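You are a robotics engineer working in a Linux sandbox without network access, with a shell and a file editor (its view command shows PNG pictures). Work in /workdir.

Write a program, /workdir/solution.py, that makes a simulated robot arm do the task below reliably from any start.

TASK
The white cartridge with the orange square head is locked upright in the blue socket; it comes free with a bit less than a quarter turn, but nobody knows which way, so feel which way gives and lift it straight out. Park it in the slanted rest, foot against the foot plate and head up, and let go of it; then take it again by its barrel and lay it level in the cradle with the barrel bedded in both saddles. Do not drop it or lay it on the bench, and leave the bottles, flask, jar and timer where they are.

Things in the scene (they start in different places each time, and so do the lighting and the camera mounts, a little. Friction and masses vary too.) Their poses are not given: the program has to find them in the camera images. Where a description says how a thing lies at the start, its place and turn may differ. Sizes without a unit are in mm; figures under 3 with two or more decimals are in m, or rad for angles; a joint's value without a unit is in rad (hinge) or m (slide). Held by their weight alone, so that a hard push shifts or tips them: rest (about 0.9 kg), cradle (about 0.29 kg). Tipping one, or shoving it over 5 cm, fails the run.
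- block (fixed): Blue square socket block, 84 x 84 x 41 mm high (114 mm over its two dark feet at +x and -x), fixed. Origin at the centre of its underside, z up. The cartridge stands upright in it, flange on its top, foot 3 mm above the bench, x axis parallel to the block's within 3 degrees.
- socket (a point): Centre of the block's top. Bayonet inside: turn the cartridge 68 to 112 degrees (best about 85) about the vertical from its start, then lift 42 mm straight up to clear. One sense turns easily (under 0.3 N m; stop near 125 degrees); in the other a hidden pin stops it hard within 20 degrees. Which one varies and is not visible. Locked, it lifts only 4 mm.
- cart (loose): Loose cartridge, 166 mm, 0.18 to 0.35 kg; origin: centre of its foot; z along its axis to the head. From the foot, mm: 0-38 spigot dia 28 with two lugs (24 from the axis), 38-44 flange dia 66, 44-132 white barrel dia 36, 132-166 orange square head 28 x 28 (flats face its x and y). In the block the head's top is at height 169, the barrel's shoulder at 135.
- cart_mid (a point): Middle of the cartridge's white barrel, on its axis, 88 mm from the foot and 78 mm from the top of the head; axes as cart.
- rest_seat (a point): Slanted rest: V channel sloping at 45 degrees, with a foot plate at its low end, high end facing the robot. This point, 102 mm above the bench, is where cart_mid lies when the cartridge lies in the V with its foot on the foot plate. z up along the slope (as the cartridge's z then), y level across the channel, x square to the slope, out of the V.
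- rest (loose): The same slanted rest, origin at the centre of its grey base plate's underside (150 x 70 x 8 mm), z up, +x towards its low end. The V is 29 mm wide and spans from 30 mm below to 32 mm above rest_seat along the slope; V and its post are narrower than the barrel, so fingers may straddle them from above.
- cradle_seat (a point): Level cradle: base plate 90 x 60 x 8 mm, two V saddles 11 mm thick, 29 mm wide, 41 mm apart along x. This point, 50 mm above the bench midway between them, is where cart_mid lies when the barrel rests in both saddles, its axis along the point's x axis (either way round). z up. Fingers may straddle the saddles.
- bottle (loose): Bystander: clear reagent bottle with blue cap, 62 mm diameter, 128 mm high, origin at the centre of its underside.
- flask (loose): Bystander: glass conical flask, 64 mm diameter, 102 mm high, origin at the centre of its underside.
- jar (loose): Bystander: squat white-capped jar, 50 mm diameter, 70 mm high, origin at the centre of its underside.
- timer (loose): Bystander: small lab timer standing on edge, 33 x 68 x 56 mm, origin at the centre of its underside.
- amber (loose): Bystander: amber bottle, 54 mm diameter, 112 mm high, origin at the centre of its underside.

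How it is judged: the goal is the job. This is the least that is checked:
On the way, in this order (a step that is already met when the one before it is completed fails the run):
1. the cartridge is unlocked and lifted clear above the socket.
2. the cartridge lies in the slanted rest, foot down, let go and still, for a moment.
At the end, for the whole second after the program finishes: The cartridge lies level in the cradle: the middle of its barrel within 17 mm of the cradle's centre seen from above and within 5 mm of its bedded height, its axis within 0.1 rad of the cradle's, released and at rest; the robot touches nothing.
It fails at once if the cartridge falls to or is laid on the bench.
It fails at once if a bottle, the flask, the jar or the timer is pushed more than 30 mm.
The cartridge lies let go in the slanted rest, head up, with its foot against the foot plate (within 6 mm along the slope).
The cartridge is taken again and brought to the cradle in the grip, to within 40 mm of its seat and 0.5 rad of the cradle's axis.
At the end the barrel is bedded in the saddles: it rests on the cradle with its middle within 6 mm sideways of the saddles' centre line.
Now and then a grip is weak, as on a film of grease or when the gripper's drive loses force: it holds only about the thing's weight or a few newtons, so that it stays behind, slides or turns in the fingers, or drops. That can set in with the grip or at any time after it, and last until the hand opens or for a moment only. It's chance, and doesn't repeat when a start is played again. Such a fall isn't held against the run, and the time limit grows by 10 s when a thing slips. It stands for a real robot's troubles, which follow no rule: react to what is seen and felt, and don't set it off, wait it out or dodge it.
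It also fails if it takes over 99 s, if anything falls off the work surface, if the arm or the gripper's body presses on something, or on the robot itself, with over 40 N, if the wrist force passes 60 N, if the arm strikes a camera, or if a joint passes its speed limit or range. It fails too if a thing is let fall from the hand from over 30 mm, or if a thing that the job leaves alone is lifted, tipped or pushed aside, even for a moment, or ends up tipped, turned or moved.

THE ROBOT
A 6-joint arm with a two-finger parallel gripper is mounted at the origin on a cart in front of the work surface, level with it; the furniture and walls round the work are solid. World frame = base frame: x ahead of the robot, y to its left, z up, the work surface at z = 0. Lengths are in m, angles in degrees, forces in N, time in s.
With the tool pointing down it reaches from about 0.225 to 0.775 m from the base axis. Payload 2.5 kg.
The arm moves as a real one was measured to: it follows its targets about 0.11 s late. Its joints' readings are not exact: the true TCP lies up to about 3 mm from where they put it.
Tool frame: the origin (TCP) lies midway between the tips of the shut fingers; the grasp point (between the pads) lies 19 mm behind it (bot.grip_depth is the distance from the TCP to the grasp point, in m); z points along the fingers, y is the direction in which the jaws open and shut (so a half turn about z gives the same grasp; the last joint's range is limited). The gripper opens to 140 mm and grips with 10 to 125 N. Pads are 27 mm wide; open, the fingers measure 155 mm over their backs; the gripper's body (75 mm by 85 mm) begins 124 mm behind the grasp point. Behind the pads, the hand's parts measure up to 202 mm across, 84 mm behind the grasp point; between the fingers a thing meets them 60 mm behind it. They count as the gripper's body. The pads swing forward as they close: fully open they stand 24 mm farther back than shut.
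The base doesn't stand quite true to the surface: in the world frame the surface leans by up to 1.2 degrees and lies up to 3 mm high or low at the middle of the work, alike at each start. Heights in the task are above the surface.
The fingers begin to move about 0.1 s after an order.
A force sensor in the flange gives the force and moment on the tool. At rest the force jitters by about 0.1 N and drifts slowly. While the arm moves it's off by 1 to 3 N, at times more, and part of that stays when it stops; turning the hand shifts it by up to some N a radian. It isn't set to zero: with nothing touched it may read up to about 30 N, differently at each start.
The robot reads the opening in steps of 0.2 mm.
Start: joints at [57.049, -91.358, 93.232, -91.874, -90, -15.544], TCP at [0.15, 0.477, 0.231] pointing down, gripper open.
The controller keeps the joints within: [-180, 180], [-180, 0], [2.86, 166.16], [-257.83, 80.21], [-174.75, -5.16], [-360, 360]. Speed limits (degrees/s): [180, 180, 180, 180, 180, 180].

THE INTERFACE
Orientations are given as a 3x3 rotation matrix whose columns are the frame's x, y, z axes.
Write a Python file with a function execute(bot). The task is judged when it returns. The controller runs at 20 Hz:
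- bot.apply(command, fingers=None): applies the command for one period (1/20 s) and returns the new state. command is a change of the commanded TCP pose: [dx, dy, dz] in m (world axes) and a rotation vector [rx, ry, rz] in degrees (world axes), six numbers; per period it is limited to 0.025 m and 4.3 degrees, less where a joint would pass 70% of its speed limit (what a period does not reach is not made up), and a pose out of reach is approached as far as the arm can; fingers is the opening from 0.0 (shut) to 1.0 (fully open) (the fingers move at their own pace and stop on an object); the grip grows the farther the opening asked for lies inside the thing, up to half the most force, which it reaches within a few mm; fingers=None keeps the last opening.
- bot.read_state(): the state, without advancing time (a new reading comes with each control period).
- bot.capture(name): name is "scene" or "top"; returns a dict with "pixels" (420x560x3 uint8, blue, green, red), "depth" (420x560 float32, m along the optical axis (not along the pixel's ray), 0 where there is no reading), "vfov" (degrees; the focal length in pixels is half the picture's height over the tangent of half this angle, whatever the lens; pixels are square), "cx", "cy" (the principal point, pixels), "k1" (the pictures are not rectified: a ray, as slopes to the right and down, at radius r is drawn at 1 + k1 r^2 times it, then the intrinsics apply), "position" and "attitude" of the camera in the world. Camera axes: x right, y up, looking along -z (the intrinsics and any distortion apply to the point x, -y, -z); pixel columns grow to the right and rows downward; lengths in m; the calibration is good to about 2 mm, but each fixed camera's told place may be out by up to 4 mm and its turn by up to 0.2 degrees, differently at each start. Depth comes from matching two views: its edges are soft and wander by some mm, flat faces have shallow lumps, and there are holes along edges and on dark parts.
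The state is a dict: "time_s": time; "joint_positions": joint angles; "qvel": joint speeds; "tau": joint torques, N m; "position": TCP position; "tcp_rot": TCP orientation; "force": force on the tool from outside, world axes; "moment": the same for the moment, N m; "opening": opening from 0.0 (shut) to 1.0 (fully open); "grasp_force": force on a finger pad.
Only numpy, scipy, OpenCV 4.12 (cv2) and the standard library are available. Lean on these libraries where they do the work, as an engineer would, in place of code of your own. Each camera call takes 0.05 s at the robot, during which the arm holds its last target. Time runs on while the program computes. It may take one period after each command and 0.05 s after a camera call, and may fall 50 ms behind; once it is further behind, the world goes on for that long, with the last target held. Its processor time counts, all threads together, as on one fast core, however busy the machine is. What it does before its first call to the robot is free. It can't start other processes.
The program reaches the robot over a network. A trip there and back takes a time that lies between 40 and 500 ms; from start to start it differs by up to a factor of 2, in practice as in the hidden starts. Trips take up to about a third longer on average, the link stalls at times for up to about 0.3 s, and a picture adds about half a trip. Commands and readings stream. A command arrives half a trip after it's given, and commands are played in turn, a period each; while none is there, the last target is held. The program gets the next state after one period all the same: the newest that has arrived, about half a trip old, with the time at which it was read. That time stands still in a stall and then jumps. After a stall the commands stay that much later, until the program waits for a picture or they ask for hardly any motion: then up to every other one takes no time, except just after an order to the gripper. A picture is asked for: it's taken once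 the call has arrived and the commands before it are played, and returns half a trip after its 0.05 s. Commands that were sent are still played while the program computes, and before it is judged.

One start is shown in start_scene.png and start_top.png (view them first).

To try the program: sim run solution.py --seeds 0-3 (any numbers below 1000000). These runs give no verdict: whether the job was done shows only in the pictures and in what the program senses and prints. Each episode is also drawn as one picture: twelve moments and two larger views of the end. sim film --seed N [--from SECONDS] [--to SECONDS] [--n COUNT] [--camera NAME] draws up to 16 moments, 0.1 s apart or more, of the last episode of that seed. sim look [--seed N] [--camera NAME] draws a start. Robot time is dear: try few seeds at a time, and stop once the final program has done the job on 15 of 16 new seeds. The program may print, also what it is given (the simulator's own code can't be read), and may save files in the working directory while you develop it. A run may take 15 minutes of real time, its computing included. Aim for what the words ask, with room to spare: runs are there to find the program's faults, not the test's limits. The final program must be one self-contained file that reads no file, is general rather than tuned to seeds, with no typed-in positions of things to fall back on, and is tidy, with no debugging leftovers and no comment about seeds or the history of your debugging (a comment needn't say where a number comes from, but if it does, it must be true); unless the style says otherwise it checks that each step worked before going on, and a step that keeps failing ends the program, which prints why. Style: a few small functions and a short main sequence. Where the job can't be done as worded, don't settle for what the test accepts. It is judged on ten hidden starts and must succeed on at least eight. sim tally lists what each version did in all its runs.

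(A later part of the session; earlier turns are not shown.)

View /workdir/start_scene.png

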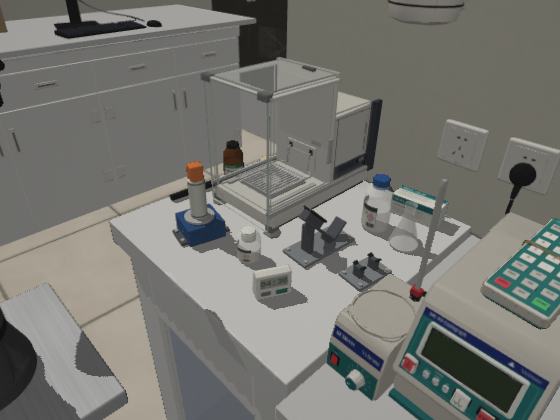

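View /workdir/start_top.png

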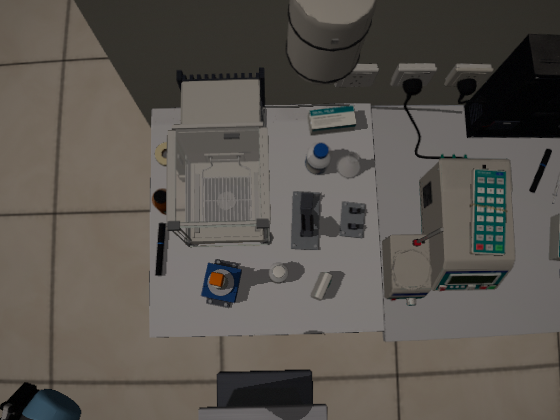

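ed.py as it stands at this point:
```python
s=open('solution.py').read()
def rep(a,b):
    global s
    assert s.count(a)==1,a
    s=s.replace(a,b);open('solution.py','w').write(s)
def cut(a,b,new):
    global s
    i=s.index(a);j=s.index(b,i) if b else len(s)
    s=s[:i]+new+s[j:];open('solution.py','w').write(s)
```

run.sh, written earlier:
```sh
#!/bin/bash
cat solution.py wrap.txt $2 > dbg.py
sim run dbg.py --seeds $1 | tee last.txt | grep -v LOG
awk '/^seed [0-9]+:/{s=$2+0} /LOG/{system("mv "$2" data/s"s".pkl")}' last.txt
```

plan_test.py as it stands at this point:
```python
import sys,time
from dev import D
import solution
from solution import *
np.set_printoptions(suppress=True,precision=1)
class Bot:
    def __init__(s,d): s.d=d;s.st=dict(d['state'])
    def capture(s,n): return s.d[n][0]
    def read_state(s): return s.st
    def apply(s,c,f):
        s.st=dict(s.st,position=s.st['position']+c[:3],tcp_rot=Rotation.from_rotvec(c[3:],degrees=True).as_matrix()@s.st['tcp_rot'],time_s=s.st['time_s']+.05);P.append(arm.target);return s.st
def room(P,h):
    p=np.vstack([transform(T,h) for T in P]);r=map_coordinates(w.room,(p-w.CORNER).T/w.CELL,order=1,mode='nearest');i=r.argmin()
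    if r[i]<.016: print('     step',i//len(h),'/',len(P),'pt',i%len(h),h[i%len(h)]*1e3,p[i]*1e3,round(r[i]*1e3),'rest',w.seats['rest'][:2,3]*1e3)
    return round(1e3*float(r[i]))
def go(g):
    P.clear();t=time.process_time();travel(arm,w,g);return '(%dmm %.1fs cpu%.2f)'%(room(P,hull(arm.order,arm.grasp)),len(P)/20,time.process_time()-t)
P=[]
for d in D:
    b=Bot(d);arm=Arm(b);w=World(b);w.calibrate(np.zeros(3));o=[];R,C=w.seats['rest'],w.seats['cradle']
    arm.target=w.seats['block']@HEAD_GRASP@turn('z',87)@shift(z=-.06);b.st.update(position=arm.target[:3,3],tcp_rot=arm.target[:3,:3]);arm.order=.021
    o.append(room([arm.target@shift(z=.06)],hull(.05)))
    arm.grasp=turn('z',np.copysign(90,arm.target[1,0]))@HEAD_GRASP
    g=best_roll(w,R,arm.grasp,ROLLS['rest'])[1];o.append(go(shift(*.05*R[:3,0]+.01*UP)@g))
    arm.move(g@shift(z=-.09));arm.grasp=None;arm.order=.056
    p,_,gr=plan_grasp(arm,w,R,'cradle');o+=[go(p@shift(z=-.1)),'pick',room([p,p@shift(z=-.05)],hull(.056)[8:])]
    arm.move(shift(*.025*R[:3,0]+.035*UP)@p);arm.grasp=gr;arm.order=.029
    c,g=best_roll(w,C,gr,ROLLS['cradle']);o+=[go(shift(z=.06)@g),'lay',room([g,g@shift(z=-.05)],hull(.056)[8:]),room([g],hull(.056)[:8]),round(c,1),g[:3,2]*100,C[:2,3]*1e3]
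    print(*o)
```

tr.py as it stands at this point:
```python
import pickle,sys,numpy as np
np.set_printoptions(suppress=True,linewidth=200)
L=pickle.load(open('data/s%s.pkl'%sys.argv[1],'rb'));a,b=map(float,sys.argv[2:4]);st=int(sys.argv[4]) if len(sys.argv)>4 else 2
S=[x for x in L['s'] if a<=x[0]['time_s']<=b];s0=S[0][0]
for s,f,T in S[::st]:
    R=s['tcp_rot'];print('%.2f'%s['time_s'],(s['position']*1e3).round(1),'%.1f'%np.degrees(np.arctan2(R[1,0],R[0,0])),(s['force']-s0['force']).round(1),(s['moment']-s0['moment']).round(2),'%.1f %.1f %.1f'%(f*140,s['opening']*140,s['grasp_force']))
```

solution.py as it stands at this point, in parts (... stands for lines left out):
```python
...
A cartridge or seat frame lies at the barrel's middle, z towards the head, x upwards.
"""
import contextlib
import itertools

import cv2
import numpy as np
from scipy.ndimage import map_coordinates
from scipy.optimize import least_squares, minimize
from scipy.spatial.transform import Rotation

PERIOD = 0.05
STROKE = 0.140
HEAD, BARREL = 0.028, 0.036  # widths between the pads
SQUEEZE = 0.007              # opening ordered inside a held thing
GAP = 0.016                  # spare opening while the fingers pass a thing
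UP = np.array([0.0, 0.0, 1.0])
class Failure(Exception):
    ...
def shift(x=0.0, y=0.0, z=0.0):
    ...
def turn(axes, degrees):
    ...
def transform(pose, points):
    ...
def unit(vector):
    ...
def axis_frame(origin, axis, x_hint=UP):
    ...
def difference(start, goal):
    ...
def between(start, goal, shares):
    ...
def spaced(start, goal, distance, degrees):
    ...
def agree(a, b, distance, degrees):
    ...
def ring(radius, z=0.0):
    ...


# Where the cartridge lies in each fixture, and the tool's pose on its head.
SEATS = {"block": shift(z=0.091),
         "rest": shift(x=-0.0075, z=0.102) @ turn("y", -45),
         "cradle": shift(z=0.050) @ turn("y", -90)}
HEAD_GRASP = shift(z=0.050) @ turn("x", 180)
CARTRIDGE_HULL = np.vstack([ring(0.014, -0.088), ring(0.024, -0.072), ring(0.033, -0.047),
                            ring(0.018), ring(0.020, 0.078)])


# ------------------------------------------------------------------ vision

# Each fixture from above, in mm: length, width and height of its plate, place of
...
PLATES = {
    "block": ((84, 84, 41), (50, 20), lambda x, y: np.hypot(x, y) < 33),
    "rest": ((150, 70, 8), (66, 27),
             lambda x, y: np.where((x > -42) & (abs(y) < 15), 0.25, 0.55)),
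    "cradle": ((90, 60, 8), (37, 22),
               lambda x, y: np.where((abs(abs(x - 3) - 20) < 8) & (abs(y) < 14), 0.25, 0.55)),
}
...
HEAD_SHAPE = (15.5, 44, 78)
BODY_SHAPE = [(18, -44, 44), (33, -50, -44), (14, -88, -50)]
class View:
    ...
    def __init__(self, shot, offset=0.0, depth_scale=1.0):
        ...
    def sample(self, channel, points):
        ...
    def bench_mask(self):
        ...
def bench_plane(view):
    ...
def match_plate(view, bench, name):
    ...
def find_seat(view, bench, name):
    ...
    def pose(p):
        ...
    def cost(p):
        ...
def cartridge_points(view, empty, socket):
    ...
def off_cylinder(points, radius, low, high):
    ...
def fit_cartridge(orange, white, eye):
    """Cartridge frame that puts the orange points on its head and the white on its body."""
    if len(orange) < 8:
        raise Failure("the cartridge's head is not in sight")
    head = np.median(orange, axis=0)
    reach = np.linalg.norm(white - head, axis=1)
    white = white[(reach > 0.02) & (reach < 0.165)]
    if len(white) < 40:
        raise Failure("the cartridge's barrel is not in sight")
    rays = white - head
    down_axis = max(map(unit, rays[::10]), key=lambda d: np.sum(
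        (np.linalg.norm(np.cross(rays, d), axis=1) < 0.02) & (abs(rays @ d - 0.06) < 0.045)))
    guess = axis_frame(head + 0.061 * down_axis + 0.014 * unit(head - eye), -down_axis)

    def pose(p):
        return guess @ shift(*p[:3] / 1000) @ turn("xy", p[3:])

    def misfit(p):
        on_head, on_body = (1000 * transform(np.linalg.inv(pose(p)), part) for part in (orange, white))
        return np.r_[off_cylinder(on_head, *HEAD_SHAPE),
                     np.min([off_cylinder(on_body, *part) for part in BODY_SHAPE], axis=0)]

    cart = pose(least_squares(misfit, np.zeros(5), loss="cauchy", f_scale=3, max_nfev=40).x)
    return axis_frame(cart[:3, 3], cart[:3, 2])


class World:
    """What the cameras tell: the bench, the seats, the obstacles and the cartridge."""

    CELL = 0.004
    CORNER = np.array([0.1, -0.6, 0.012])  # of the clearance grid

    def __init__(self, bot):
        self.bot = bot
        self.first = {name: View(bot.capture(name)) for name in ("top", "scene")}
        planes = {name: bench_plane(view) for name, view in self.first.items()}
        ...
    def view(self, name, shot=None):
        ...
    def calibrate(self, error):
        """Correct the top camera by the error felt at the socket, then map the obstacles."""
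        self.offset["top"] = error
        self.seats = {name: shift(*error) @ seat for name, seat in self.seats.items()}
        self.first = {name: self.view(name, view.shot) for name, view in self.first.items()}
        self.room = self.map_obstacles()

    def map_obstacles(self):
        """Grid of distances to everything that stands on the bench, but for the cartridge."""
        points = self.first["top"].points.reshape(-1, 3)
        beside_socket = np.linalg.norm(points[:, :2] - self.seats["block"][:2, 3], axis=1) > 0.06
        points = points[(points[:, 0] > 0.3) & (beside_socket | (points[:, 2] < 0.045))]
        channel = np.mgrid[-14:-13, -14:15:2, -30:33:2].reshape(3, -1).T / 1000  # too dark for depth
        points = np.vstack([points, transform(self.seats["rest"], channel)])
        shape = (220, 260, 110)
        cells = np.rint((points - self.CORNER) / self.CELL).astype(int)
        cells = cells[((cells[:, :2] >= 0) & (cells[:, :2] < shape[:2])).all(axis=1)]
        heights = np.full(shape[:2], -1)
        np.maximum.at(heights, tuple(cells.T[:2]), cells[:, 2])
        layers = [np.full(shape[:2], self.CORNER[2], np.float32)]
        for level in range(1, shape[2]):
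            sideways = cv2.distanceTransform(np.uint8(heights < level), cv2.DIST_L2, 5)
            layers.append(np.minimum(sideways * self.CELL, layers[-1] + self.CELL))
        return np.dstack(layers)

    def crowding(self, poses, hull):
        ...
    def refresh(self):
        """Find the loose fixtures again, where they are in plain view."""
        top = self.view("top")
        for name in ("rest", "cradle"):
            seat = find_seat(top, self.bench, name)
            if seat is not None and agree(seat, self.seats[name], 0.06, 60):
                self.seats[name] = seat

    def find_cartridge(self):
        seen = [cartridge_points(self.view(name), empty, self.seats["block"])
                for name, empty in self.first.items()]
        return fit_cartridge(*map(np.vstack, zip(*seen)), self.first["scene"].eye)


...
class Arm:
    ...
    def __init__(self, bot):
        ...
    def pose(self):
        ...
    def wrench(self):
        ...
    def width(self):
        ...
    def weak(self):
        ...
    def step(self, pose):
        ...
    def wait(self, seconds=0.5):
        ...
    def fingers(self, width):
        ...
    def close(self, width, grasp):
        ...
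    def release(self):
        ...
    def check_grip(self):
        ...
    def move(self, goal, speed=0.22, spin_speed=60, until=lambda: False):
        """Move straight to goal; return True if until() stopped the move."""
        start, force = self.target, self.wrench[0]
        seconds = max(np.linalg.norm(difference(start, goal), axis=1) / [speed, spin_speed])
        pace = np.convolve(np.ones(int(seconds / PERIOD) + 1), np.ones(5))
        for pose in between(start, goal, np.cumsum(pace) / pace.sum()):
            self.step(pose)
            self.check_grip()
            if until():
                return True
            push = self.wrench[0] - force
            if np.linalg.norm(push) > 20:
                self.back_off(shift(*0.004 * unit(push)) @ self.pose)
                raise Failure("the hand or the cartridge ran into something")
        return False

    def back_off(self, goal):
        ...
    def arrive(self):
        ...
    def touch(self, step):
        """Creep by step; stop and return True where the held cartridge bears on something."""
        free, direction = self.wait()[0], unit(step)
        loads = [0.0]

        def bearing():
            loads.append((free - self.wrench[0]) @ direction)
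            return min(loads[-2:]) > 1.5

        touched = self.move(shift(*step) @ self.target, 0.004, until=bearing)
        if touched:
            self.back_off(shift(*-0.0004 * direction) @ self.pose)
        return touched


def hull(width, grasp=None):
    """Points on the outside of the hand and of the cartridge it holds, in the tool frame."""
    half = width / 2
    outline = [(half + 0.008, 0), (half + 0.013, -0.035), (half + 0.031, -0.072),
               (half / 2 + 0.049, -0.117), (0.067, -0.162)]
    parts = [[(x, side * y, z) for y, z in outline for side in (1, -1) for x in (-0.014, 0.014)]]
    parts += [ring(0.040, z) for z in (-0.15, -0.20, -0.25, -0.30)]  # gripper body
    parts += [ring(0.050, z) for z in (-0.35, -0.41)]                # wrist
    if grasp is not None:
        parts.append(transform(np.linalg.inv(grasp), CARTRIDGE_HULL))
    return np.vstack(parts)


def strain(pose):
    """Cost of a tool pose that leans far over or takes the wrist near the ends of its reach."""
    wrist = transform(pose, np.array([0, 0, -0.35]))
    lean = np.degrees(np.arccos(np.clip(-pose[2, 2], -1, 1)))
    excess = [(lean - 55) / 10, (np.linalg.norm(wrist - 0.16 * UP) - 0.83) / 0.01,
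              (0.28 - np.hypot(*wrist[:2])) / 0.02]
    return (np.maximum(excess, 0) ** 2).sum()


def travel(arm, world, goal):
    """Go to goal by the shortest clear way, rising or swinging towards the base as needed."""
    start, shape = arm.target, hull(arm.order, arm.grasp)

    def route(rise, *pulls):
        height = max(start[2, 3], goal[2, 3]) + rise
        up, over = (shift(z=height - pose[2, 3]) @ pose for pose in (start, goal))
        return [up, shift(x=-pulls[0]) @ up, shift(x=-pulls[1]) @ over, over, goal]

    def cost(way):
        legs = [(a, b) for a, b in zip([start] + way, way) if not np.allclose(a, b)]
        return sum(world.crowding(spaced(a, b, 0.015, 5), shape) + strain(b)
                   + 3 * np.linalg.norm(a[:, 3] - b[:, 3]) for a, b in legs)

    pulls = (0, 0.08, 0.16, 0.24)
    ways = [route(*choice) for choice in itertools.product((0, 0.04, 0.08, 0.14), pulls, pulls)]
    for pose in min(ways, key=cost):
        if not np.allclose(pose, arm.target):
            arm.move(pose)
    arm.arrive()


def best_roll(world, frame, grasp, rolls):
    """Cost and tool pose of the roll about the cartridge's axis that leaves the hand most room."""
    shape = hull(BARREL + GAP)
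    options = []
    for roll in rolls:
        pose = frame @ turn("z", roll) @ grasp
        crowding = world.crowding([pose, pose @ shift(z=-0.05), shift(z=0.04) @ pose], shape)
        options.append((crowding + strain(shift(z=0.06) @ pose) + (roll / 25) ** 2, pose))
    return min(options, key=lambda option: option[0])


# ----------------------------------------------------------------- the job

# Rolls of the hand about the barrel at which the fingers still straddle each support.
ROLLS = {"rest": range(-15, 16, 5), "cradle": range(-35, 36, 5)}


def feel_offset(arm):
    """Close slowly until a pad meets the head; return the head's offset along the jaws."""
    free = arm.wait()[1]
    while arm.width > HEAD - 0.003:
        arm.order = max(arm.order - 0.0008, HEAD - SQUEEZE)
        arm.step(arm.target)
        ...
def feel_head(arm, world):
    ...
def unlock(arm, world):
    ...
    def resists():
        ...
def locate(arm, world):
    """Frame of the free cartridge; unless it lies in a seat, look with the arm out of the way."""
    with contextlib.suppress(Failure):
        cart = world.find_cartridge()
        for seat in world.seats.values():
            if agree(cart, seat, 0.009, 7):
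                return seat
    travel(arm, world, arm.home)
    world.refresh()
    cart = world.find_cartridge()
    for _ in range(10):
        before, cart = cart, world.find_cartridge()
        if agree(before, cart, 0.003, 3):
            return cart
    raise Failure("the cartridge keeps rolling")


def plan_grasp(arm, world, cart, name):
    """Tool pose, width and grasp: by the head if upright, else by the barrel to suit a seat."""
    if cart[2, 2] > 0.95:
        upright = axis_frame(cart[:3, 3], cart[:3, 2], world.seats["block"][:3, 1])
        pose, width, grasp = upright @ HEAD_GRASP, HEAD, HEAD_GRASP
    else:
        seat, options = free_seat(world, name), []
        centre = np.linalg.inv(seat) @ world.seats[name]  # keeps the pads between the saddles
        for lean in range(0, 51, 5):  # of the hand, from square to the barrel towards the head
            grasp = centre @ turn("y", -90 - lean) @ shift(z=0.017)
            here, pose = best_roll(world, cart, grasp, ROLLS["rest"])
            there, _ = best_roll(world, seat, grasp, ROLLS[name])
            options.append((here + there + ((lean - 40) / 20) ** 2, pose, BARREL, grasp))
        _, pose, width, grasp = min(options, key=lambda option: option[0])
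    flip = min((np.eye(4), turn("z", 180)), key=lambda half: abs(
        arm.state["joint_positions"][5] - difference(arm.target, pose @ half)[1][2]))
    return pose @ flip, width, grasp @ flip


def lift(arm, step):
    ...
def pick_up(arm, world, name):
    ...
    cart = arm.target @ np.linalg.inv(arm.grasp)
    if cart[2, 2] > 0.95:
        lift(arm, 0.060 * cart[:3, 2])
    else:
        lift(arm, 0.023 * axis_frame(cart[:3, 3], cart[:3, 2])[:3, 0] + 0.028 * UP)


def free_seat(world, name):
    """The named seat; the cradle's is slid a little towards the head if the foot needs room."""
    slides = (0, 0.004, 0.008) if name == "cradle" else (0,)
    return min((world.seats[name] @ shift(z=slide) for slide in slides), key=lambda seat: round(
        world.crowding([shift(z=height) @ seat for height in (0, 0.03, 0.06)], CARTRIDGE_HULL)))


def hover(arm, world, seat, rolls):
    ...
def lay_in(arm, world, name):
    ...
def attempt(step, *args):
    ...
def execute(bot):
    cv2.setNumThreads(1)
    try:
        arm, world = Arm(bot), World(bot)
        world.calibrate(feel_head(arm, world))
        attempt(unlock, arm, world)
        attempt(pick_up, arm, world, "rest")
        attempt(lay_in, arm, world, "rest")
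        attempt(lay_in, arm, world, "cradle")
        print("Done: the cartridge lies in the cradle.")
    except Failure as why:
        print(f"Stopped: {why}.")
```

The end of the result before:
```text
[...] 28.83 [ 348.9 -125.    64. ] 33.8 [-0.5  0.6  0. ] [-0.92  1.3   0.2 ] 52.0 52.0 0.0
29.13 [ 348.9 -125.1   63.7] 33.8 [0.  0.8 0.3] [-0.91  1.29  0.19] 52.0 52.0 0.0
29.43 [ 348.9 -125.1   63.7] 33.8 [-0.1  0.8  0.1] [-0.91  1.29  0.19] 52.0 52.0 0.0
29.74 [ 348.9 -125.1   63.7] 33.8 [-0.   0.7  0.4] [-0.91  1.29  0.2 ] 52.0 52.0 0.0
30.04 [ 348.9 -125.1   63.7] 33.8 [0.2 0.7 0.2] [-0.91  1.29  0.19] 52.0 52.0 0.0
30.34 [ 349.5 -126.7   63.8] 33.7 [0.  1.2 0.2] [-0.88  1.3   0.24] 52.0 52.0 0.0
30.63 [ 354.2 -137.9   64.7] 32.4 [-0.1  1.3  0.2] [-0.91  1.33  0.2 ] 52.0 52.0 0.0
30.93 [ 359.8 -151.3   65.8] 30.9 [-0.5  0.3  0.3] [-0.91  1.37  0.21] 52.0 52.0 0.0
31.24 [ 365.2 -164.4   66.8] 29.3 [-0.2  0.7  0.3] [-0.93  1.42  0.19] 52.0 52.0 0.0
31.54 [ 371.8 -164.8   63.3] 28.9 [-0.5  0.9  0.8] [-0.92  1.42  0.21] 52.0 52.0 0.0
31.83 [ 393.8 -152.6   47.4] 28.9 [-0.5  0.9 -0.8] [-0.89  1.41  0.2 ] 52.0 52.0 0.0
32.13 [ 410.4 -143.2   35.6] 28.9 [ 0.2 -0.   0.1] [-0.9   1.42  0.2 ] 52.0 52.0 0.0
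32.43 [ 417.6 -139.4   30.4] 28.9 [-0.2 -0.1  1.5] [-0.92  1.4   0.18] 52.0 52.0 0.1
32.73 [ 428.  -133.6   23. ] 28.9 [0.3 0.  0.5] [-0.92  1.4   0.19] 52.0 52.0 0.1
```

```bash
cd /workdir; python3 - <<'E'
from ed import *
rep('from scipy.ndimage import map_coordinates','from scipy.ndimage import distance_transform_edt, map_coordinates')
cut('CARTRIDGE_HULL =','\n\n# -----','''# A hull is a set of spheres (x, y, z, radius) that stands for a body when planning.
CARTRIDGE_HULL = np.array([(0, 0, z, 0.018) for z in np.linspace(-0.072, 0.062, 6)]
                          + [(*point, 0.003) for point in ring(0.030, -0.047)])
''')
rep('''    CELL = 0.004
    CORNER = np.array([0.1, -0.6, 0.012])  # of the clearance grid''','''    CELL, CORNER, SHAPE = 0.005, np.array([0.2, -0.6, 0.017]), (150, 200, 100)  # clearance grid''')
rep('self.room = self.map_obstacles()','self.map_obstacles(self.first["top"], self.seats["block"])')
cut('    def map_obstacles','    def find_cartridge','''    def map_obstacles(self, top, cart):
        """Fill the grid of distances to everything on the bench but the cartridge."""
        points = top.points[top.points[..., 0] > 0.3]
        points = points[off_cylinder(transform(np.linalg.inv(cart), points), 0.045, -0.095, 0.09) > 0]
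        channel = np.mgrid[-14:-13, -14:15:2, -30:33:2].reshape(3, -1).T / 1000  # too dark for depth
        points = np.vstack([points, transform(self.seats["rest"], channel)])
        cells = np.rint((points - self.CORNER) / self.CELL).astype(int)
        cells = cells[((cells[:, :2] >= 0) & (cells[:, :2] < self.SHAPE[:2])).all(axis=1)]
        heights = np.full(self.SHAPE[:2], -1)
        np.maximum.at(heights, tuple(cells.T[:2]), cells[:, 2])
        self.room = distance_transform_edt(heights[..., None] < np.arange(self.SHAPE[2]), self.CELL)

    def crowding(self, poses, spheres):
        """Cost of a hull coming near obstacles or the bench, summed over poses; contact costs 4 up."""
        centres = np.vstack([transform(pose, spheres[:, :3]) for pose in poses])
        radii = np.tile(spheres[:, 3], len(poses))
        cells = (centres - self.CORNER).T / self.CELL
        room = map_coordinates(self.room, cells, order=1, mode="nearest") - radii
        height = (centres - self.bench[:3, 3]) @ self.bench[:3, 2] - radii
        return (np.maximum([1 - room / 0.030, 2 - room / 0.005, 2 - height / 0.003], 0) ** 2).sum()

    def refresh(self, cart):
        """Find the loose fixtures again, where they are in plain view, and map afresh."""
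        top = self.view("top")
        for name in ("rest", "cradle"):
            seat = find_seat(top, self.bench, name)
            if seat is not None and agree(seat, self.seats[name], 0.06, 60):
                self.seats[name] = seat
        self.map_obstacles(top, cart)

''')
cut('def hull','def travel','''def hull(width, grasp=None):
    """Hull of the hand at an opening and of the cartridge it holds, in the tool frame."""
    half = width / 2
    outline = [(half + 0.008, 0), (half + 0.013, -0.035),
               *np.linspace((half + 0.031, -0.072), (0.067, -0.162), 5)]
    fingers = [(x, side * y, z, 0) for y, z in outline for side in (1, -1) for x in (-0.014, 0.014)]
    body = [(0, 0, -z, np.interp(z, (0.10, 0.16, 0.30, 0.35), (0.025, 0.04, 0.04, 0.05)))
            for z in np.arange(0.10, 0.40, 0.025)]
    if grasp is None:
        return np.array(fingers + body)
    held = np.c_[transform(np.linalg.inv(grasp), CARTRIDGE_HULL[:, :3]), CARTRIDGE_HULL[:, 3]]
    return np.vstack([fingers, body, held])


def strain(poses):
    """Cost of the worst tool pose that leans far over or nears the ends of the wrist's reach."""
    poses = np.asarray(poses)
    x, y, z = (poses[:, :3, 3] - 0.35 * poses[:, :3, 2]).T
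    lean = np.degrees(np.arccos(np.clip(-poses[:, 2, 2], -1, 1)))
    radius = np.hypot(x, y)
    excess = [(lean - 55) / 10, (np.hypot(radius, z - 0.16) - 0.83) / 0.01, (0.28 - radius) / 0.02]
    return (np.maximum(excess, 0) ** 2).sum(axis=0).max()


''')
cut('    def cost(way)','    pulls = ','''    def cost(way):
        poses = np.vstack([spaced(a, b, 0.015, 5) for a, b in zip([start] + way, way)])
        return world.crowding(np.unique(poses.round(6), axis=0), shape) + strain(poses) + len(poses) / 20

''')
rep('''        crowding = world.crowding([pose, pose @ shift(z=-0.05), shift(z=0.04) @ pose], shape)
        options.append((crowding + strain(shift(z=0.06) @ pose) + (roll / 25) ** 2, pose))''','''        poses = [pose, pose @ shift(z=-0.05), shift(z=0.05) @ pose]
        options.append((world.crowding(poses, shape) + strain(poses) + (roll / 25) ** 2, pose))''')
rep('''@ self.pose)
                raise Failure("the hand''','''@ self.pose)
                self.wait()
                raise Failure("the hand''')
rep('''    world.refresh()
''','')
rep('''0.003, 3):
''','''0.003, 3):
            world.refresh(cart)
''')
cut('def plan_grasp','def lift','''def plan_grasp(world, cart, name):
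    """Cost, tool pose, width and grasp: by the head if upright, else by the barrel to suit a seat."""
    if cart[2, 2] > 0.95:
        upright = axis_frame(cart[:3, 3], cart[:3, 2], world.seats["block"][:3, 1])
        return 0, upright @ HEAD_GRASP, HEAD, HEAD_GRASP
    seat, options = free_seat(world, name), []
    centre = np.linalg.inv(seat) @ world.seats[name]  # keeps the pads between the saddles
    # The hand leans from square to the barrel towards the head; its tips pass the axis by depth.
    steepest = np.degrees(np.arcsin(max(cart[2, 2], seat[2, 2])))
    for lean, (depth, penalty) in itertools.product(range(-10, 51, 5), ((0.017, 0), (0.011, 3))):
        grasp = centre @ turn("y", -90 - lean) @ shift(z=depth)
        here, pose = best_roll(world, cart, grasp, ROLLS["rest"])
        there, _ = best_roll(world, seat, grasp, ROLLS[name])
        options.append((here + there + penalty + ((lean + 5 - steepest) / 20) ** 2, pose, BARREL, grasp))
    return min(options, key=lambda option: option[0])


def take(arm, world, cost, pose, width, grasp):
    """Carry out a planned grasp, the way round that keeps the last joint near its middle."""
    if cost > NO_ROOM:
        raise Failure("there is no room for the hand where the cartridge lies")
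    flip = min((np.eye(4), turn("z", 180)), key=lambda half: abs(
        arm.state["joint_positions"][5] - difference(arm.target, pose @ half)[1][2]))
    arm.order = width + GAP
    travel(arm, world, pose @ flip @ shift(z=-0.10))
    arm.move(pose @ flip @ shift(z=-0.04), 0.10)
    arm.move(pose @ flip, 0.05)
    arm.close(width, grasp @ flip)


''')
cut('def lift','def free_seat','''def lift(arm):
    """Lift the cartridge off its support; set it back and let go if the grip turns out weak."""
    start = arm.target
    axis = (start @ np.linalg.inv(arm.grasp))[:3, 2]
    step = 0.060 * axis if axis[2] > 0.95 else 0.023 * unit(UP - axis[2] * axis) + 0.028 * UP
    for share, speed in ((0.15, 0.012), (1, 0.05)):
        if arm.weak or arm.move(shift(*share * step) @ start, speed, until=lambda: arm.weak):
            if arm.move(start, 0.015, until=lambda: not arm.weak):
                arm.touch(difference(arm.target, start)[0] - 0.001 * UP)
            arm.release()
            raise Failure("the grip is weak")


def lift_out(arm, world):
    """Lift the unlocked cartridge clear of the socket, gripping it anew if need be."""
    if arm.grasp is None:
        take(arm, world, *plan_grasp(world, locate(arm, world), "rest"))
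    lift(arm)


def pick_up(arm, world, name):
    """Pick the cartridge up for the named seat, by way of the cradle if it fell awkwardly."""
    cart = locate(arm, world)
    plan = plan_grasp(world, cart, name)
    detour = plan_grasp(world, cart, "cradle") if name == "rest" else plan
    if plan[0] > detour[0] + 4:
        take(arm, world, *detour)
        lift(arm)
        attempt(lay_in, arm, world, "cradle")
        plan = plan_grasp(world, locate(arm, world), name)
    take(arm, world, *plan)
    lift(arm)


''')
rep('''range(-35, 36, 5)}
''','''range(-35, 36, 5)}
NO_ROOM = 60  # cost above which a grasp is not tried
''')
E
python3 - <<'E'
s=open('/workdir/plan_test.py').read()
s=s.replace("transform(T,h) for","transform(T,h[:,:3]) for").replace("mode='nearest');i=","mode='nearest')-np.tile(h[:,3],len(P));i=").replace("p,_,gr=plan_grasp(arm,w,R,'cradle');","cc,p,_,gr=plan_grasp(w,R,'cradle');o+=['cost',round(cc,1),round(np.linalg.norm(gr[:2,3])*1e3)];").replace(".05*R[:3,0]+.01*UP",".02*R[:3,0]+.04*UP").replace("w.seats['cradle']","free_seat(w,'cradle')").replace('.056','.052').replace("<.016","<.008")
s=s.replace("for d in D:","""import pickle
for sd in (16,21,17,18,24,25,26,14): L=pickle.load(open('data/s%d.pkl'%sd,'rb'));D.append(dict(state=D[0]['state'],**{n:[c] for n,c in L['c'][:2]}))
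for d in D:""").replace("    print(*o)","    q=(w.room[60:78,36:48]==0).any((0,1));print(*o,'rod',q.sum()*5+17)")
open('/workdir/plan_test.py','w').write(s)
E
python3 plan_test.py
```

```text
36 (22mm 4.3s cpu0.30) cost 1.0 13 (23mm 2.2s cpu0.25) pick 49 (28mm 1.4s cpu0.23) lay 20 11 0.6 [ 63.3  -7.9 -77. ] [ 604.7 -249.5] rod 267
66 (20mm 4.2s cpu0.24) cost 0.5 13 (43mm 3.2s cpu0.27) pick 33 (28mm 1.4s cpu0.23) lay 47 26 0.0 [ 64.   -1.7 -76.8] [ 669.4 -253.2] rod 267
75 (21mm 3.4s cpu0.29) cost 3.6 14 (80mm 2.3s cpu0.25) pick 55 (18mm 1.5s cpu0.24) lay 23 10 3.0 [ 64.2  28.6 -71.1] [659.  -80.9] rod 267
59 (20mm 4.2s cpu0.27) cost 0.8 13 (30mm 3.4s cpu0.27) pick 27 (29mm 1.4s cpu0.28) lay 17 24 0.4 [ 57.8 -30.  -75.9] [ 618.9 -278.7] rod 267
53 (20mm 4.2s cpu0.43) cost 0.7 13 (42mm 3.3s cpu0.33) pick 28 (28mm 1.4s cpu0.37) lay 36 28 0.0 [ 63.1  -8.2 -77.1] [ 621.2 -237.6] rod 267
27 (17mm 4.1s cpu0.35) cost 0.9 13 (27mm 2.9s cpu0.31) pick 29 (30mm 1.4s cpu0.31) lay 31 16 0.3 [ 62.6 -13.7 -76.8] [ 629.1 -248.7] rod 272
31 (29mm 3.9s cpu0.36) cost 0.5 13 (25mm 2.2s cpu0.29) pick 43 (29mm 1.4s cpu0.26) lay 31 24 0.0 [ 63.8  -2.6 -77. ] [ 654.4 -241.6] rod 202
54 (28mm 3.8s cpu0.39) cost 2.5 13 (76mm 2.2s cpu0.29) pick 52 (13mm 1.4s cpu0.35) lay 18 13 2.1 [ 68.2  22.5 -69.6] [637.3 -97.1] rod 267
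66 (12mm 4.8s cpu0.40) cost 1.0 13 (25mm 3.0s cpu0.33) pick 21 (29mm 1.4s cpu0.37) lay 37 21 0.1 [ 62.  -15.5 -76.9] [ 640.1 -233. ] rod 267
25 (21mm 4.0s cpu0.47) cost 0.7 13 (46mm 3.2s cpu0.42) pick 32 (28mm 1.4s cpu0.33) lay 28 26 0.1 [ 59.4 -23.7 -76.9] [ 621.3 -254.2] rod 257
     step 0 / 1 pt 1 [14. 34.  0.  0.] [604.5 -36.2  41.4] 6 rest [ 637.3 -267. ]
52 (25mm 3.5s cpu0.38) cost 5.9 12 (75mm 2.1s cpu0.26) pick 50 (15mm 1.6s cpu0.30) lay 20 6 5.4 [ 70.6  30.1 -64.1] [602.2 -76.3] rod 262
     step 0 / 1 pt 3 [ 14. -34.   0.   0.] [ 656.  -121.2   14.5] 7 rest [ 591.5 -214.7]
69 (29mm 3.4s cpu0.44) cost 3.1 14 (73mm 2.3s cpu0.37) pick 57 (15mm 1.4s cpu0.36) lay 22 7 2.5 [ 60.8  17.5 -77.5] [654.6 -96.2] rod 252
52 (20mm 3.6s cpu0.38) cost 2.1 15 (43mm 3.4s cpu0.37) pick 18 (30mm 1.4s cpu0.36) lay 37 21 0.2 [ 48.8  -8.  -86.9] [ 611.9 -246.5] rod 267
     step 0 / 2 pt 1 [ 14.  57. -72.   0.] [682.9 -30.3 179.2] 5 rest [680.8 -75. ]
39 (12mm 4.5s cpu0.40) cost 15.7 8 (21mm 3.7s cpu0.36) pick 5 (15mm 1.6s cpu0.38) lay 34 24 0.1 [ 62.3 -13.6 -77. ] [ 570.5 -234.9] rod 272
16 (28mm 3.5s cpu0.35) cost 0.6 12 (75mm 2.1s cpu0.31) pick 52 (24mm 1.4s cpu0.30) lay 29 22 0.1 [ 69.  -12.1 -71.3] [ 644.5 -140.4] rod 262
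61 (22mm 3.5s cpu0.35) cost 2.2 14 (82mm 2.2s cpu0.28) pick 56 (13mm 1.4s cpu0.31) lay 17 17 1.6 [ 59.1  23.6 -77.1] [655.8 -89.6] rod 197
62 (26mm 2.4s cpu0.31) cost 1.9 14 (83mm 2.2s cpu0.30) pick 57 (24mm 1.4s cpu0.34) lay 22 15 1.3 [ 59.6  21.8 -77.3] [655.7 -89.3] rod 262
38 (28mm 2.5s cpu0.36) cost 0.7 13 (78mm 2.2s cpu0.31) pick 53 (20mm 1.4s cpu0.28) lay 28 20 0.3 [ 65.    6.1 -75.8] [ 678.5 -127.4] rod 262
26 (13mm 4.7s cpu0.39) cost 1.2 14 (34mm 3.3s cpu0.38) pick 20 (29mm 1.4s cpu0.42) lay 54 25 0.0 [ 56.5  -5.5 -82.3] [ 635.2 -223.3] rod 267
58 (21mm 3.3s cpu0.42) cost 1.9 14 (78mm 2.3s cpu0.39) pick 56 (18mm 1.4s cpu0.28) lay 19 9 1.3 [ 59.7  11.5 -79.4] [ 654.3 -104. ] rod 272
```

```bash
cd /workdir; python3 - <<'E'
from ed import *
rep('''        points = top.points[top.points[..., 0] > 0.3]
        points = points[off_cylinder(transform(np.linalg.inv(cart), points), 0.045, -0.095, 0.09) > 0]
''','''        side = self.first["scene"]  # sees the tall, thin things that the top camera misses
        spread = cv2.morphologyEx(np.nan_to_num(side.depth), cv2.MORPH_GRADIENT, np.ones((2, 2)))
        points = np.vstack([*top.points, side.points[(spread < 0.008) & (side.points[..., 2] > 0.19)]])
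        off_cartridge = off_cylinder(transform(np.linalg.inv(cart), points), 0.045, -0.095, 0.09)
        points = points[(points[:, 0] > 0.3) & (off_cartridge > 0)]
''')
rep('''        for seat in world.seats.values():
''','''        for seat in (free_seat(world, name) for name in SEATS):
''')
rep('''    if plan[0] > detour[0] + 4:''','''    if plan[0] > detour[0] + 4 and not agree(cart, world.seats["cradle"], 0.010, 7):''')
rep('NO_ROOM = 60','NO_ROOM = 45')
rep('attempt(pick_up, arm, world, "rest")','attempt(lift_out, arm, world)')
E
echo "hook(globals(),'plan_grasp',lambda r,w,c,n:say('plan',n,round(r[0],1),r[1][:3,2].round(2)))" >> wrap.txt
python3 plan_test.py | grep -v step;  ./run.sh 25-28 drop.txt | grep -v -e 'look held' -e touch
```

```text
36 (22mm 4.3s cpu0.38) cost 1.0 13 (26mm 2.8s cpu0.31) pick 49 (28mm 1.4s cpu0.27) lay 20 11 0.6 [ 63.3  -7.9 -77. ] [ 604.7 -249.5] rod 292
65 (20mm 4.2s cpu0.30) cost 0.5 13 (43mm 3.2s cpu0.38) pick 33 (28mm 1.4s cpu0.33) lay 47 26 0.0 [ 64.   -1.7 -76.8] [ 669.4 -253.2] rod 287
73 (21mm 3.4s cpu0.37) cost 5.0 13 (77mm 2.2s cpu0.32) pick 52 (18mm 1.5s cpu0.34) lay 16 9 4.5 [ 71.7  30.  -62.9] [659.  -80.9] rod 287
59 (19mm 4.2s cpu0.38) cost 0.8 13 (26mm 3.4s cpu0.37) pick 27 (29mm 1.4s cpu0.36) lay 17 24 0.4 [ 57.8 -30.  -75.9] [ 618.9 -278.7] rod 292
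48 (9mm 4.2s cpu0.30) cost 0.7 13 (33mm 3.3s cpu0.29) pick 28 (28mm 1.4s cpu0.26) lay 36 28 0.0 [ 63.1  -8.2 -77.1] [ 621.2 -237.6] rod 297
23 (10mm 4.1s cpu0.38) cost 0.9 13 (27mm 3.5s cpu0.41) pick 28 (30mm 1.4s cpu0.40) lay 31 16 0.3 [ 62.6 -13.7 -76.8] [ 629.1 -248.7] rod 297
31 (29mm 3.9s cpu0.30) cost 0.5 13 (24mm 2.2s cpu0.29) pick 43 (29mm 1.4s cpu0.27) lay 31 24 0.0 [ 63.8  -2.6 -77. ] [ 654.4 -241.6] rod 292
54 (24mm 3.8s cpu0.30) cost 2.5 13 (76mm 2.2s cpu0.28) pick 52 (13mm 1.4s cpu0.33) lay 18 13 2.1 [ 68.2  22.5 -69.6] [637.3 -97.1] rod 292
63 (7mm 4.8s cpu0.37) cost 1.0 13 (41mm 3.3s cpu0.29) pick 21 (29mm 1.4s cpu0.28) lay 37 21 0.1 [ 62.  -15.5 -76.9] [ 640.1 -233. ] rod 292
25 (21mm 4.0s cpu0.35) cost 0.7 13 (42mm 3.2s cpu0.39) pick 32 (28mm 1.4s cpu0.34) lay 28 26 0.1 [ 59.4 -23.7 -76.9] [ 621.3 -254.2] rod 297
52 (25mm 3.5s cpu0.42) cost 6.5 12 (75mm 2.1s cpu0.29) pick 50 (15mm 1.6s cpu0.31) lay 17 6 6.0 [ 70.6  35.5 -61.2] [602.2 -76.3] rod 292
69 (29mm 3.4s cpu0.34) cost 3.1 14 (73mm 2.3s cpu0.20) pick 57 (15mm 1.4s cpu0.23) lay 20 7 2.6 [ 60.8  17.5 -77.5] [654.6 -96.2] rod 297
52 (20mm 3.6s cpu0.28) cost 2.1 15 (43mm 3.4s cpu0.27) pick 18 (30mm 1.4s cpu0.30) lay 37 21 0.2 [ 48.8  -8.  -86.9] [ 611.9 -246.5] rod 287
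39 (1mm 4.1s cpu0.23) cost 54.6 8 (17mm 3.7s cpu0.23) pick 0 (5mm 1.6s cpu0.22) lay 34 24 0.1 [ 62.3 -13.6 -77. ] [ 570.5 -234.9] rod 297
16 (26mm 3.5s cpu0.25) cost 0.6 13 (72mm 2.2s cpu0.21) pick 54 (24mm 1.4s cpu0.24) lay 26 21 0.1 [ 62.7 -10.9 -77.2] [ 644.5 -140.4] rod 292
61 (28mm 3.8s cpu0.25) cost 2.6 14 (82mm 2.2s cpu0.21) pick 56 (13mm 1.4s cpu0.20) lay 21 15 2.0 [ 59.7  30.2 -74.3] [655.8 -89.6] rod 292
62 (18mm 2.4s cpu0.23) cost 2.3 15 (76mm 2.2s cpu0.21) pick 60 (24mm 1.4s cpu0.21) lay 21 14 1.5 [ 52.4  24.2 -81.6] [655.7 -89.3] rod 287
33 (25mm 2.5s cpu0.23) cost 0.7 13 (78mm 2.2s cpu0.22) pick 53 (17mm 1.4s cpu0.19) lay 28 20 0.3 [ 65.    6.1 -75.8] [ 678.5 -127.4] rod 292
23 (6mm 4.7s cpu0.21) cost 1.2 14 (29mm 3.3s cpu0.27) pick 20 (29mm 1.4s cpu0.25) lay 54 25 0.0 [ 56.5  -5.5 -82.3] [ 635.2 -223.3] rod 292
53 (21mm 3.3s cpu0.24) cost 2.0 15 (67mm 2.3s cpu0.22) pick 59 (18mm 1.4s cpu0.21) lay 20 10 1.2 [ 52.6  14.  -83.9] [ 654.3 -104. ] rod 297
seed 25: ran (90.18 s, 2.33 s of it while the program computed)
  peaks (forces smoothed over 0.04 s; joint_speed as a share of its limit): {'wrist_N': 6.1, 'joint_speed': 0.7}
  printed:
      0.5 {'block': ([0.445, 0.003], -7), 'rest': ([0.614, -0.266], -17), 'cradle': ([0.678, -0.127], -7)}
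      9.4 felt [ 4.7  0.5 -0. ]
     14.2 unlocked
     17.3 TEST DROP [ 0.487 -0.063  0.24 ]
     18.0 FAIL lay_in the cartridge is not in the fingers
    Trying again: the cartridge is not in the fingers.
     18.4 look block [  -3.7 -139.   -66.3] mm [-53.7 -35. ] deg
     23.1 look block [  -4.7 -137.6  -66.5] mm [-52.8 -36.1] deg
     23.4 look block [  -5.1 -137.2  -66.4] mm [-52.  -36.6] deg
     23.9 plan rest 26.1 [ 0.71  0.47 -0.52]
     24.0 plan cradle 27.8 [-0.    0.3  -0.95]
     35.8 FAIL pick_up the grip is weak
     35.8 FAIL lay_in the grip is weak
    Trying again: the grip is weak.
     36.4 look block [  -5.  -137.9  -66.7] mm [-51.7 -36.9] deg
     43.6 look block [  -5.3 -137.8  -66.4] mm [-52.3 -36.3] deg
     43.9 look block [  -4.4 -137.7  -66.5] mm [-52.  -36.7] deg
     44.4 plan rest 12.1 [ 0.7  0.4 -0.6]
     44.5 plan cradle 14.8 [ 0.19  0.3  -0.93]
     55.7 took; toolz [ 0.7  0.4 -0.6]
     72.6 look rest [-3.9 -5.   1.2] mm [0.2 0.1] deg
     73.0 look rest [-4.4 -4.9  0.9] mm [ 0.8 -0.1] deg
     73.1 plan cradle 0.7 [-0.01  0.01 -1.  ]
     78.6 took; toolz [-0.01  0.01 -1.  ]
     88.8 look cradle [-1.4 -4.1  2.6] mm [1.1 0.8] deg
    Done: the cartridge lies in the cradle.
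    low pad force 17.8..33.9 s, median 0.0 N
    fastest 39.9 [126.  37.   3. -81. -37. 117.]
seed 26: ran (90.23 s, 1.83 s of it while the program computed)
  peaks (forces smoothed over 0.04 s; joint_speed as a share of its limit): {'wrist_N': 8.1, 'joint_speed': 0.48}
  printed:
      0.5 {'block': ([0.46, 0.132], 12), 'rest': ([0.634, -0.096], -15), 'cradle': ([0.635, -0.223], -6)}
      8.5 felt [ 4.3 -2.7 -0. ]
     15.2 unlocked
     20.8 TEST DROP [ 0.494 -0.062  0.241]
     21.6 FAIL lay_in the cartridge is not in the fingers
    Trying again: the cartridge is not in the fingers.
     22.1 look cradle [-23.    5.1 104.9] mm [ -9.  -69.9] deg
     27.1 look cradle [-24.8   3.5 102.8] mm [ -9.2 -70.3] deg
     27.4 look cradle [-24.4   3.8 102.9] mm [ -9.4 -70.7] deg
     28.1 plan rest 5.8 [-0.26  0.53 -0.81]
     28.2 plan cradle 0.1 [-0.02  0.08 -1.  ]
     49.0 look cradle [-0.9  3.3  5.1] mm [0.2 0.6] deg
     49.3 look cradle [-0.8  3.7  6.2] mm [0.3 0.3] deg
     49.3 plan rest 1.2 [ 0.57 -0.06 -0.82]
     55.7 FAIL pick_up the grip is weak
     55.7 FAIL lay_in the grip is weak
    Trying again: the grip is weak.
     56.1 look cradle [-1.3  4.   5.8] mm [0.9 0.7] deg
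     56.1 plan rest 1.2 [ 0.57 -0.06 -0.82]
     56.2 plan cradle 0.3 [-0.09  0.02 -1.  ]
     61.6 took; toolz [ 0.57 -0.06 -0.82]
     73.5 look rest [-2.6  1.8  2.9] mm [1.  0.7] deg
     73.8 look rest [-3.   2.6  3.2] mm [0.6 0.4] deg
     73.9 plan cradle 1.2 [-0.13  0.19 -0.97]
     79.1 took; toolz [-0.13  0.19 -0.97]
     88.9 look cradle [-1.3  3.7  4. ] mm [0.5 0.9] deg
    Done: the cartridge lies in the cradle.
    low pad force 21.2..53.8 s, median 0.0 N
    fastest 80.2 [-26. -15.  53. -87.  26. -34.]
seed 27: stopped at 99.01 s: out of time (99.01 s, 3.76 s of it while the program computed)
  peaks (forces smoothed over 0.04 s; joint_speed as a share of its limit): {'wrist_N': 48.67, 'joint_speed': 0.54}
  printed:
      0.7 {'block': ([0.466, 0.12], -10), 'rest': ([0.602, -0.211], -5), 'cradle': ([0.668, -0.104], -22)}
      9.7 felt [-0.2  1.5  0. ]
     16.5 unlocked
     21.3 TEST DROP [ 0.461 -0.065  0.24 ]
     22.1 FAIL lay_in the cartridge is not in the fingers
    Trying again: the cartridge is not in the fingers.
     22.6 look rest [-144.8    8.4   39.4] mm [ -7.4 -80.4] deg
     27.5 look rest [-158.5    8.3   53.5] mm [ -1.4 -80.9] deg
     27.9 look rest [-158.6    7.9   54. ] mm [ -0.9 -81.6] deg
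     28.6 plan rest 19.9 [-0.09  0.53 -0.85]
     28.7 plan cradle 14.6 [-0.26  0.2  -0.94]
     35.7 FAIL pick_up the hand or the cartridge ran into something
     35.7 FAIL lay_in the hand or the cartridge ran into something
    Trying again: the hand or the cartridge ran into something.
     36.2 look rest [-181.8    9.6   87.7] mm [  2.5 -62.5] deg
     41.8 look rest [-173.1    8.3   65.7] mm [ -0.8 -76.9] deg
     42.2 look rest [-173.2    8.7   65.9] mm [ -0.7 -76.8] deg
     42.9 plan rest 25.0 [-0.14  0.64 -0.76]
     43.0 plan cradle 17.4 [-0.29  0.32 -0.9 ]
     49.7 FAIL pick_up the hand or the cartridge ran into something
     49.7 FAIL lay_in the hand or the cartridge ran into something
    Trying again: the hand or the cartridge ran into something.
     50.2 look rest [-178.     8.4   88.6] mm [  2.3 -58.1] deg
     55.7 look rest [-173.5    8.9   66. ] mm [ -0.1 -77.1] deg
     56.0 look rest [-173.9    8.5   66. ] mm [  0.1 -77. ] deg
     56.8 plan rest 27.0 [-0.06  0.63 -0.77]
     56.9 plan cradle 16.4 [-0.25 -0.04 -0.97]
     78.3 look cradle [-1.2  1.7  2.6] mm [ 0.  -0.9] deg
     78.7 look cradle [-1.8  1.4  2.5] mm [ 0.2 -0.4] deg
     78.7 plan rest 5.1 [ 0.47  0.06 -0.88]
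     84.8 took; toolz [ 0.47  0.06 -0.88]
     97.3 look rest [-0.8  1.5  0.7] mm [-1.   1.7] deg
     97.7 look rest [-0.6  2.   0.7] mm [-0.9  0.4] deg
     97.8 plan cradle 3.0 [-0.34  0.11 -0.93]
    low pad force 21.8..27.1 s, median 0.0 N
    fastest 79.5 [ -9. -44.  84. -97.  14.   6.]
seed 28: ran (97.94 s, 3.39 s of it while the program computed)
  peaks (forces smoothed over 0.04 s; joint_speed as a share of its limit): {'wrist_N': 12.42, 'joint_speed': 0.6}
  printed:
      0.6 {'block': ([0.417, 0.184], -27), 'rest': ([0.601, -0.267], -9), 'cradle': ([0.635, -0.123], -18)}
      8.3 felt [ 1.7 -5.3 -0.1]
     13.3 unlocked
     17.2 TEST DROP [ 0.465 -0.067  0.24 ]
     18.0 FAIL lay_in the cartridge is not in the fingers
    Trying again: the cartridge is not in the fingers.
     18.4 look rest [-124.    20.5   15.4] mm [ -2.7 -80. ] deg
     23.1 look rest [-124.    20.8   14.8] mm [ -2.5 -80.1] deg
     23.4 look rest [-123.2   19.4   14.9] mm [ -2.7 -80.1] deg
     24.2 plan rest 10.8 [ 0.19  0.55 -0.82]
     24.3 plan cradle 4.0 [ 0.08 -0.02 -1.  ]
     34.1 FAIL pick_up the grip is weak
     34.1 FAIL lay_in the grip is weak
    Trying again: the grip is weak.
     34.6 look rest [-125.4   18.2   15.5] mm [ -3.2 -79.7] deg
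     40.1 look rest [-124.8   19.7   15.9] mm [ -2.3 -80.6] deg
     40.5 look rest [-125.6   20.8   16.1] mm [ -2.8 -80.5] deg
     41.3 plan rest 10.4 [ 0.2   0.54 -0.82]
     41.4 plan cradle 2.5 [ 0.08 -0.03 -1.  ]
     62.7 look cradle [-1.5  2.3  3.1] mm [1.4 1.3] deg
     63.0 look cradle [-1.4  3.   1.9] mm [0.3 1.4] deg
     63.0 plan rest 1.1 [ 0.72 -0.04 -0.69]
     69.5 took; toolz [ 0.72 -0.04 -0.69]
     81.6 look rest [-3.   2.5  2.1] mm [-1.2  1.1] deg
     82.0 look rest [-3.3  3.1  1.7] mm [-0.5  0.7] deg
     82.0 plan cradle 1.1 [-0.01  0.01 -1.  ]
     87.3 took; toolz [-0.01  0.01 -1.  ]
     96.6 look cradle [-0.5  1.4  3.1] mm [2.8 2.3] deg
    Done: the cartridge lies in the cradle.
    low pad force 17.7..32.2 s, median 0.0 N
    fastest 88.4 [   4.   -5.   57. -107.   20.   39.]
seed 25 drawn, picture: /workdir/pics/film_55_25.png
seed 26 drawn, picture: /workdir/pics/film_55_26.png
seed 27 drawn, picture: /workdir/pics/film_55_27.png
seed 28 drawn, picture: /workdir/pics/film_55_28.png
4 run
```

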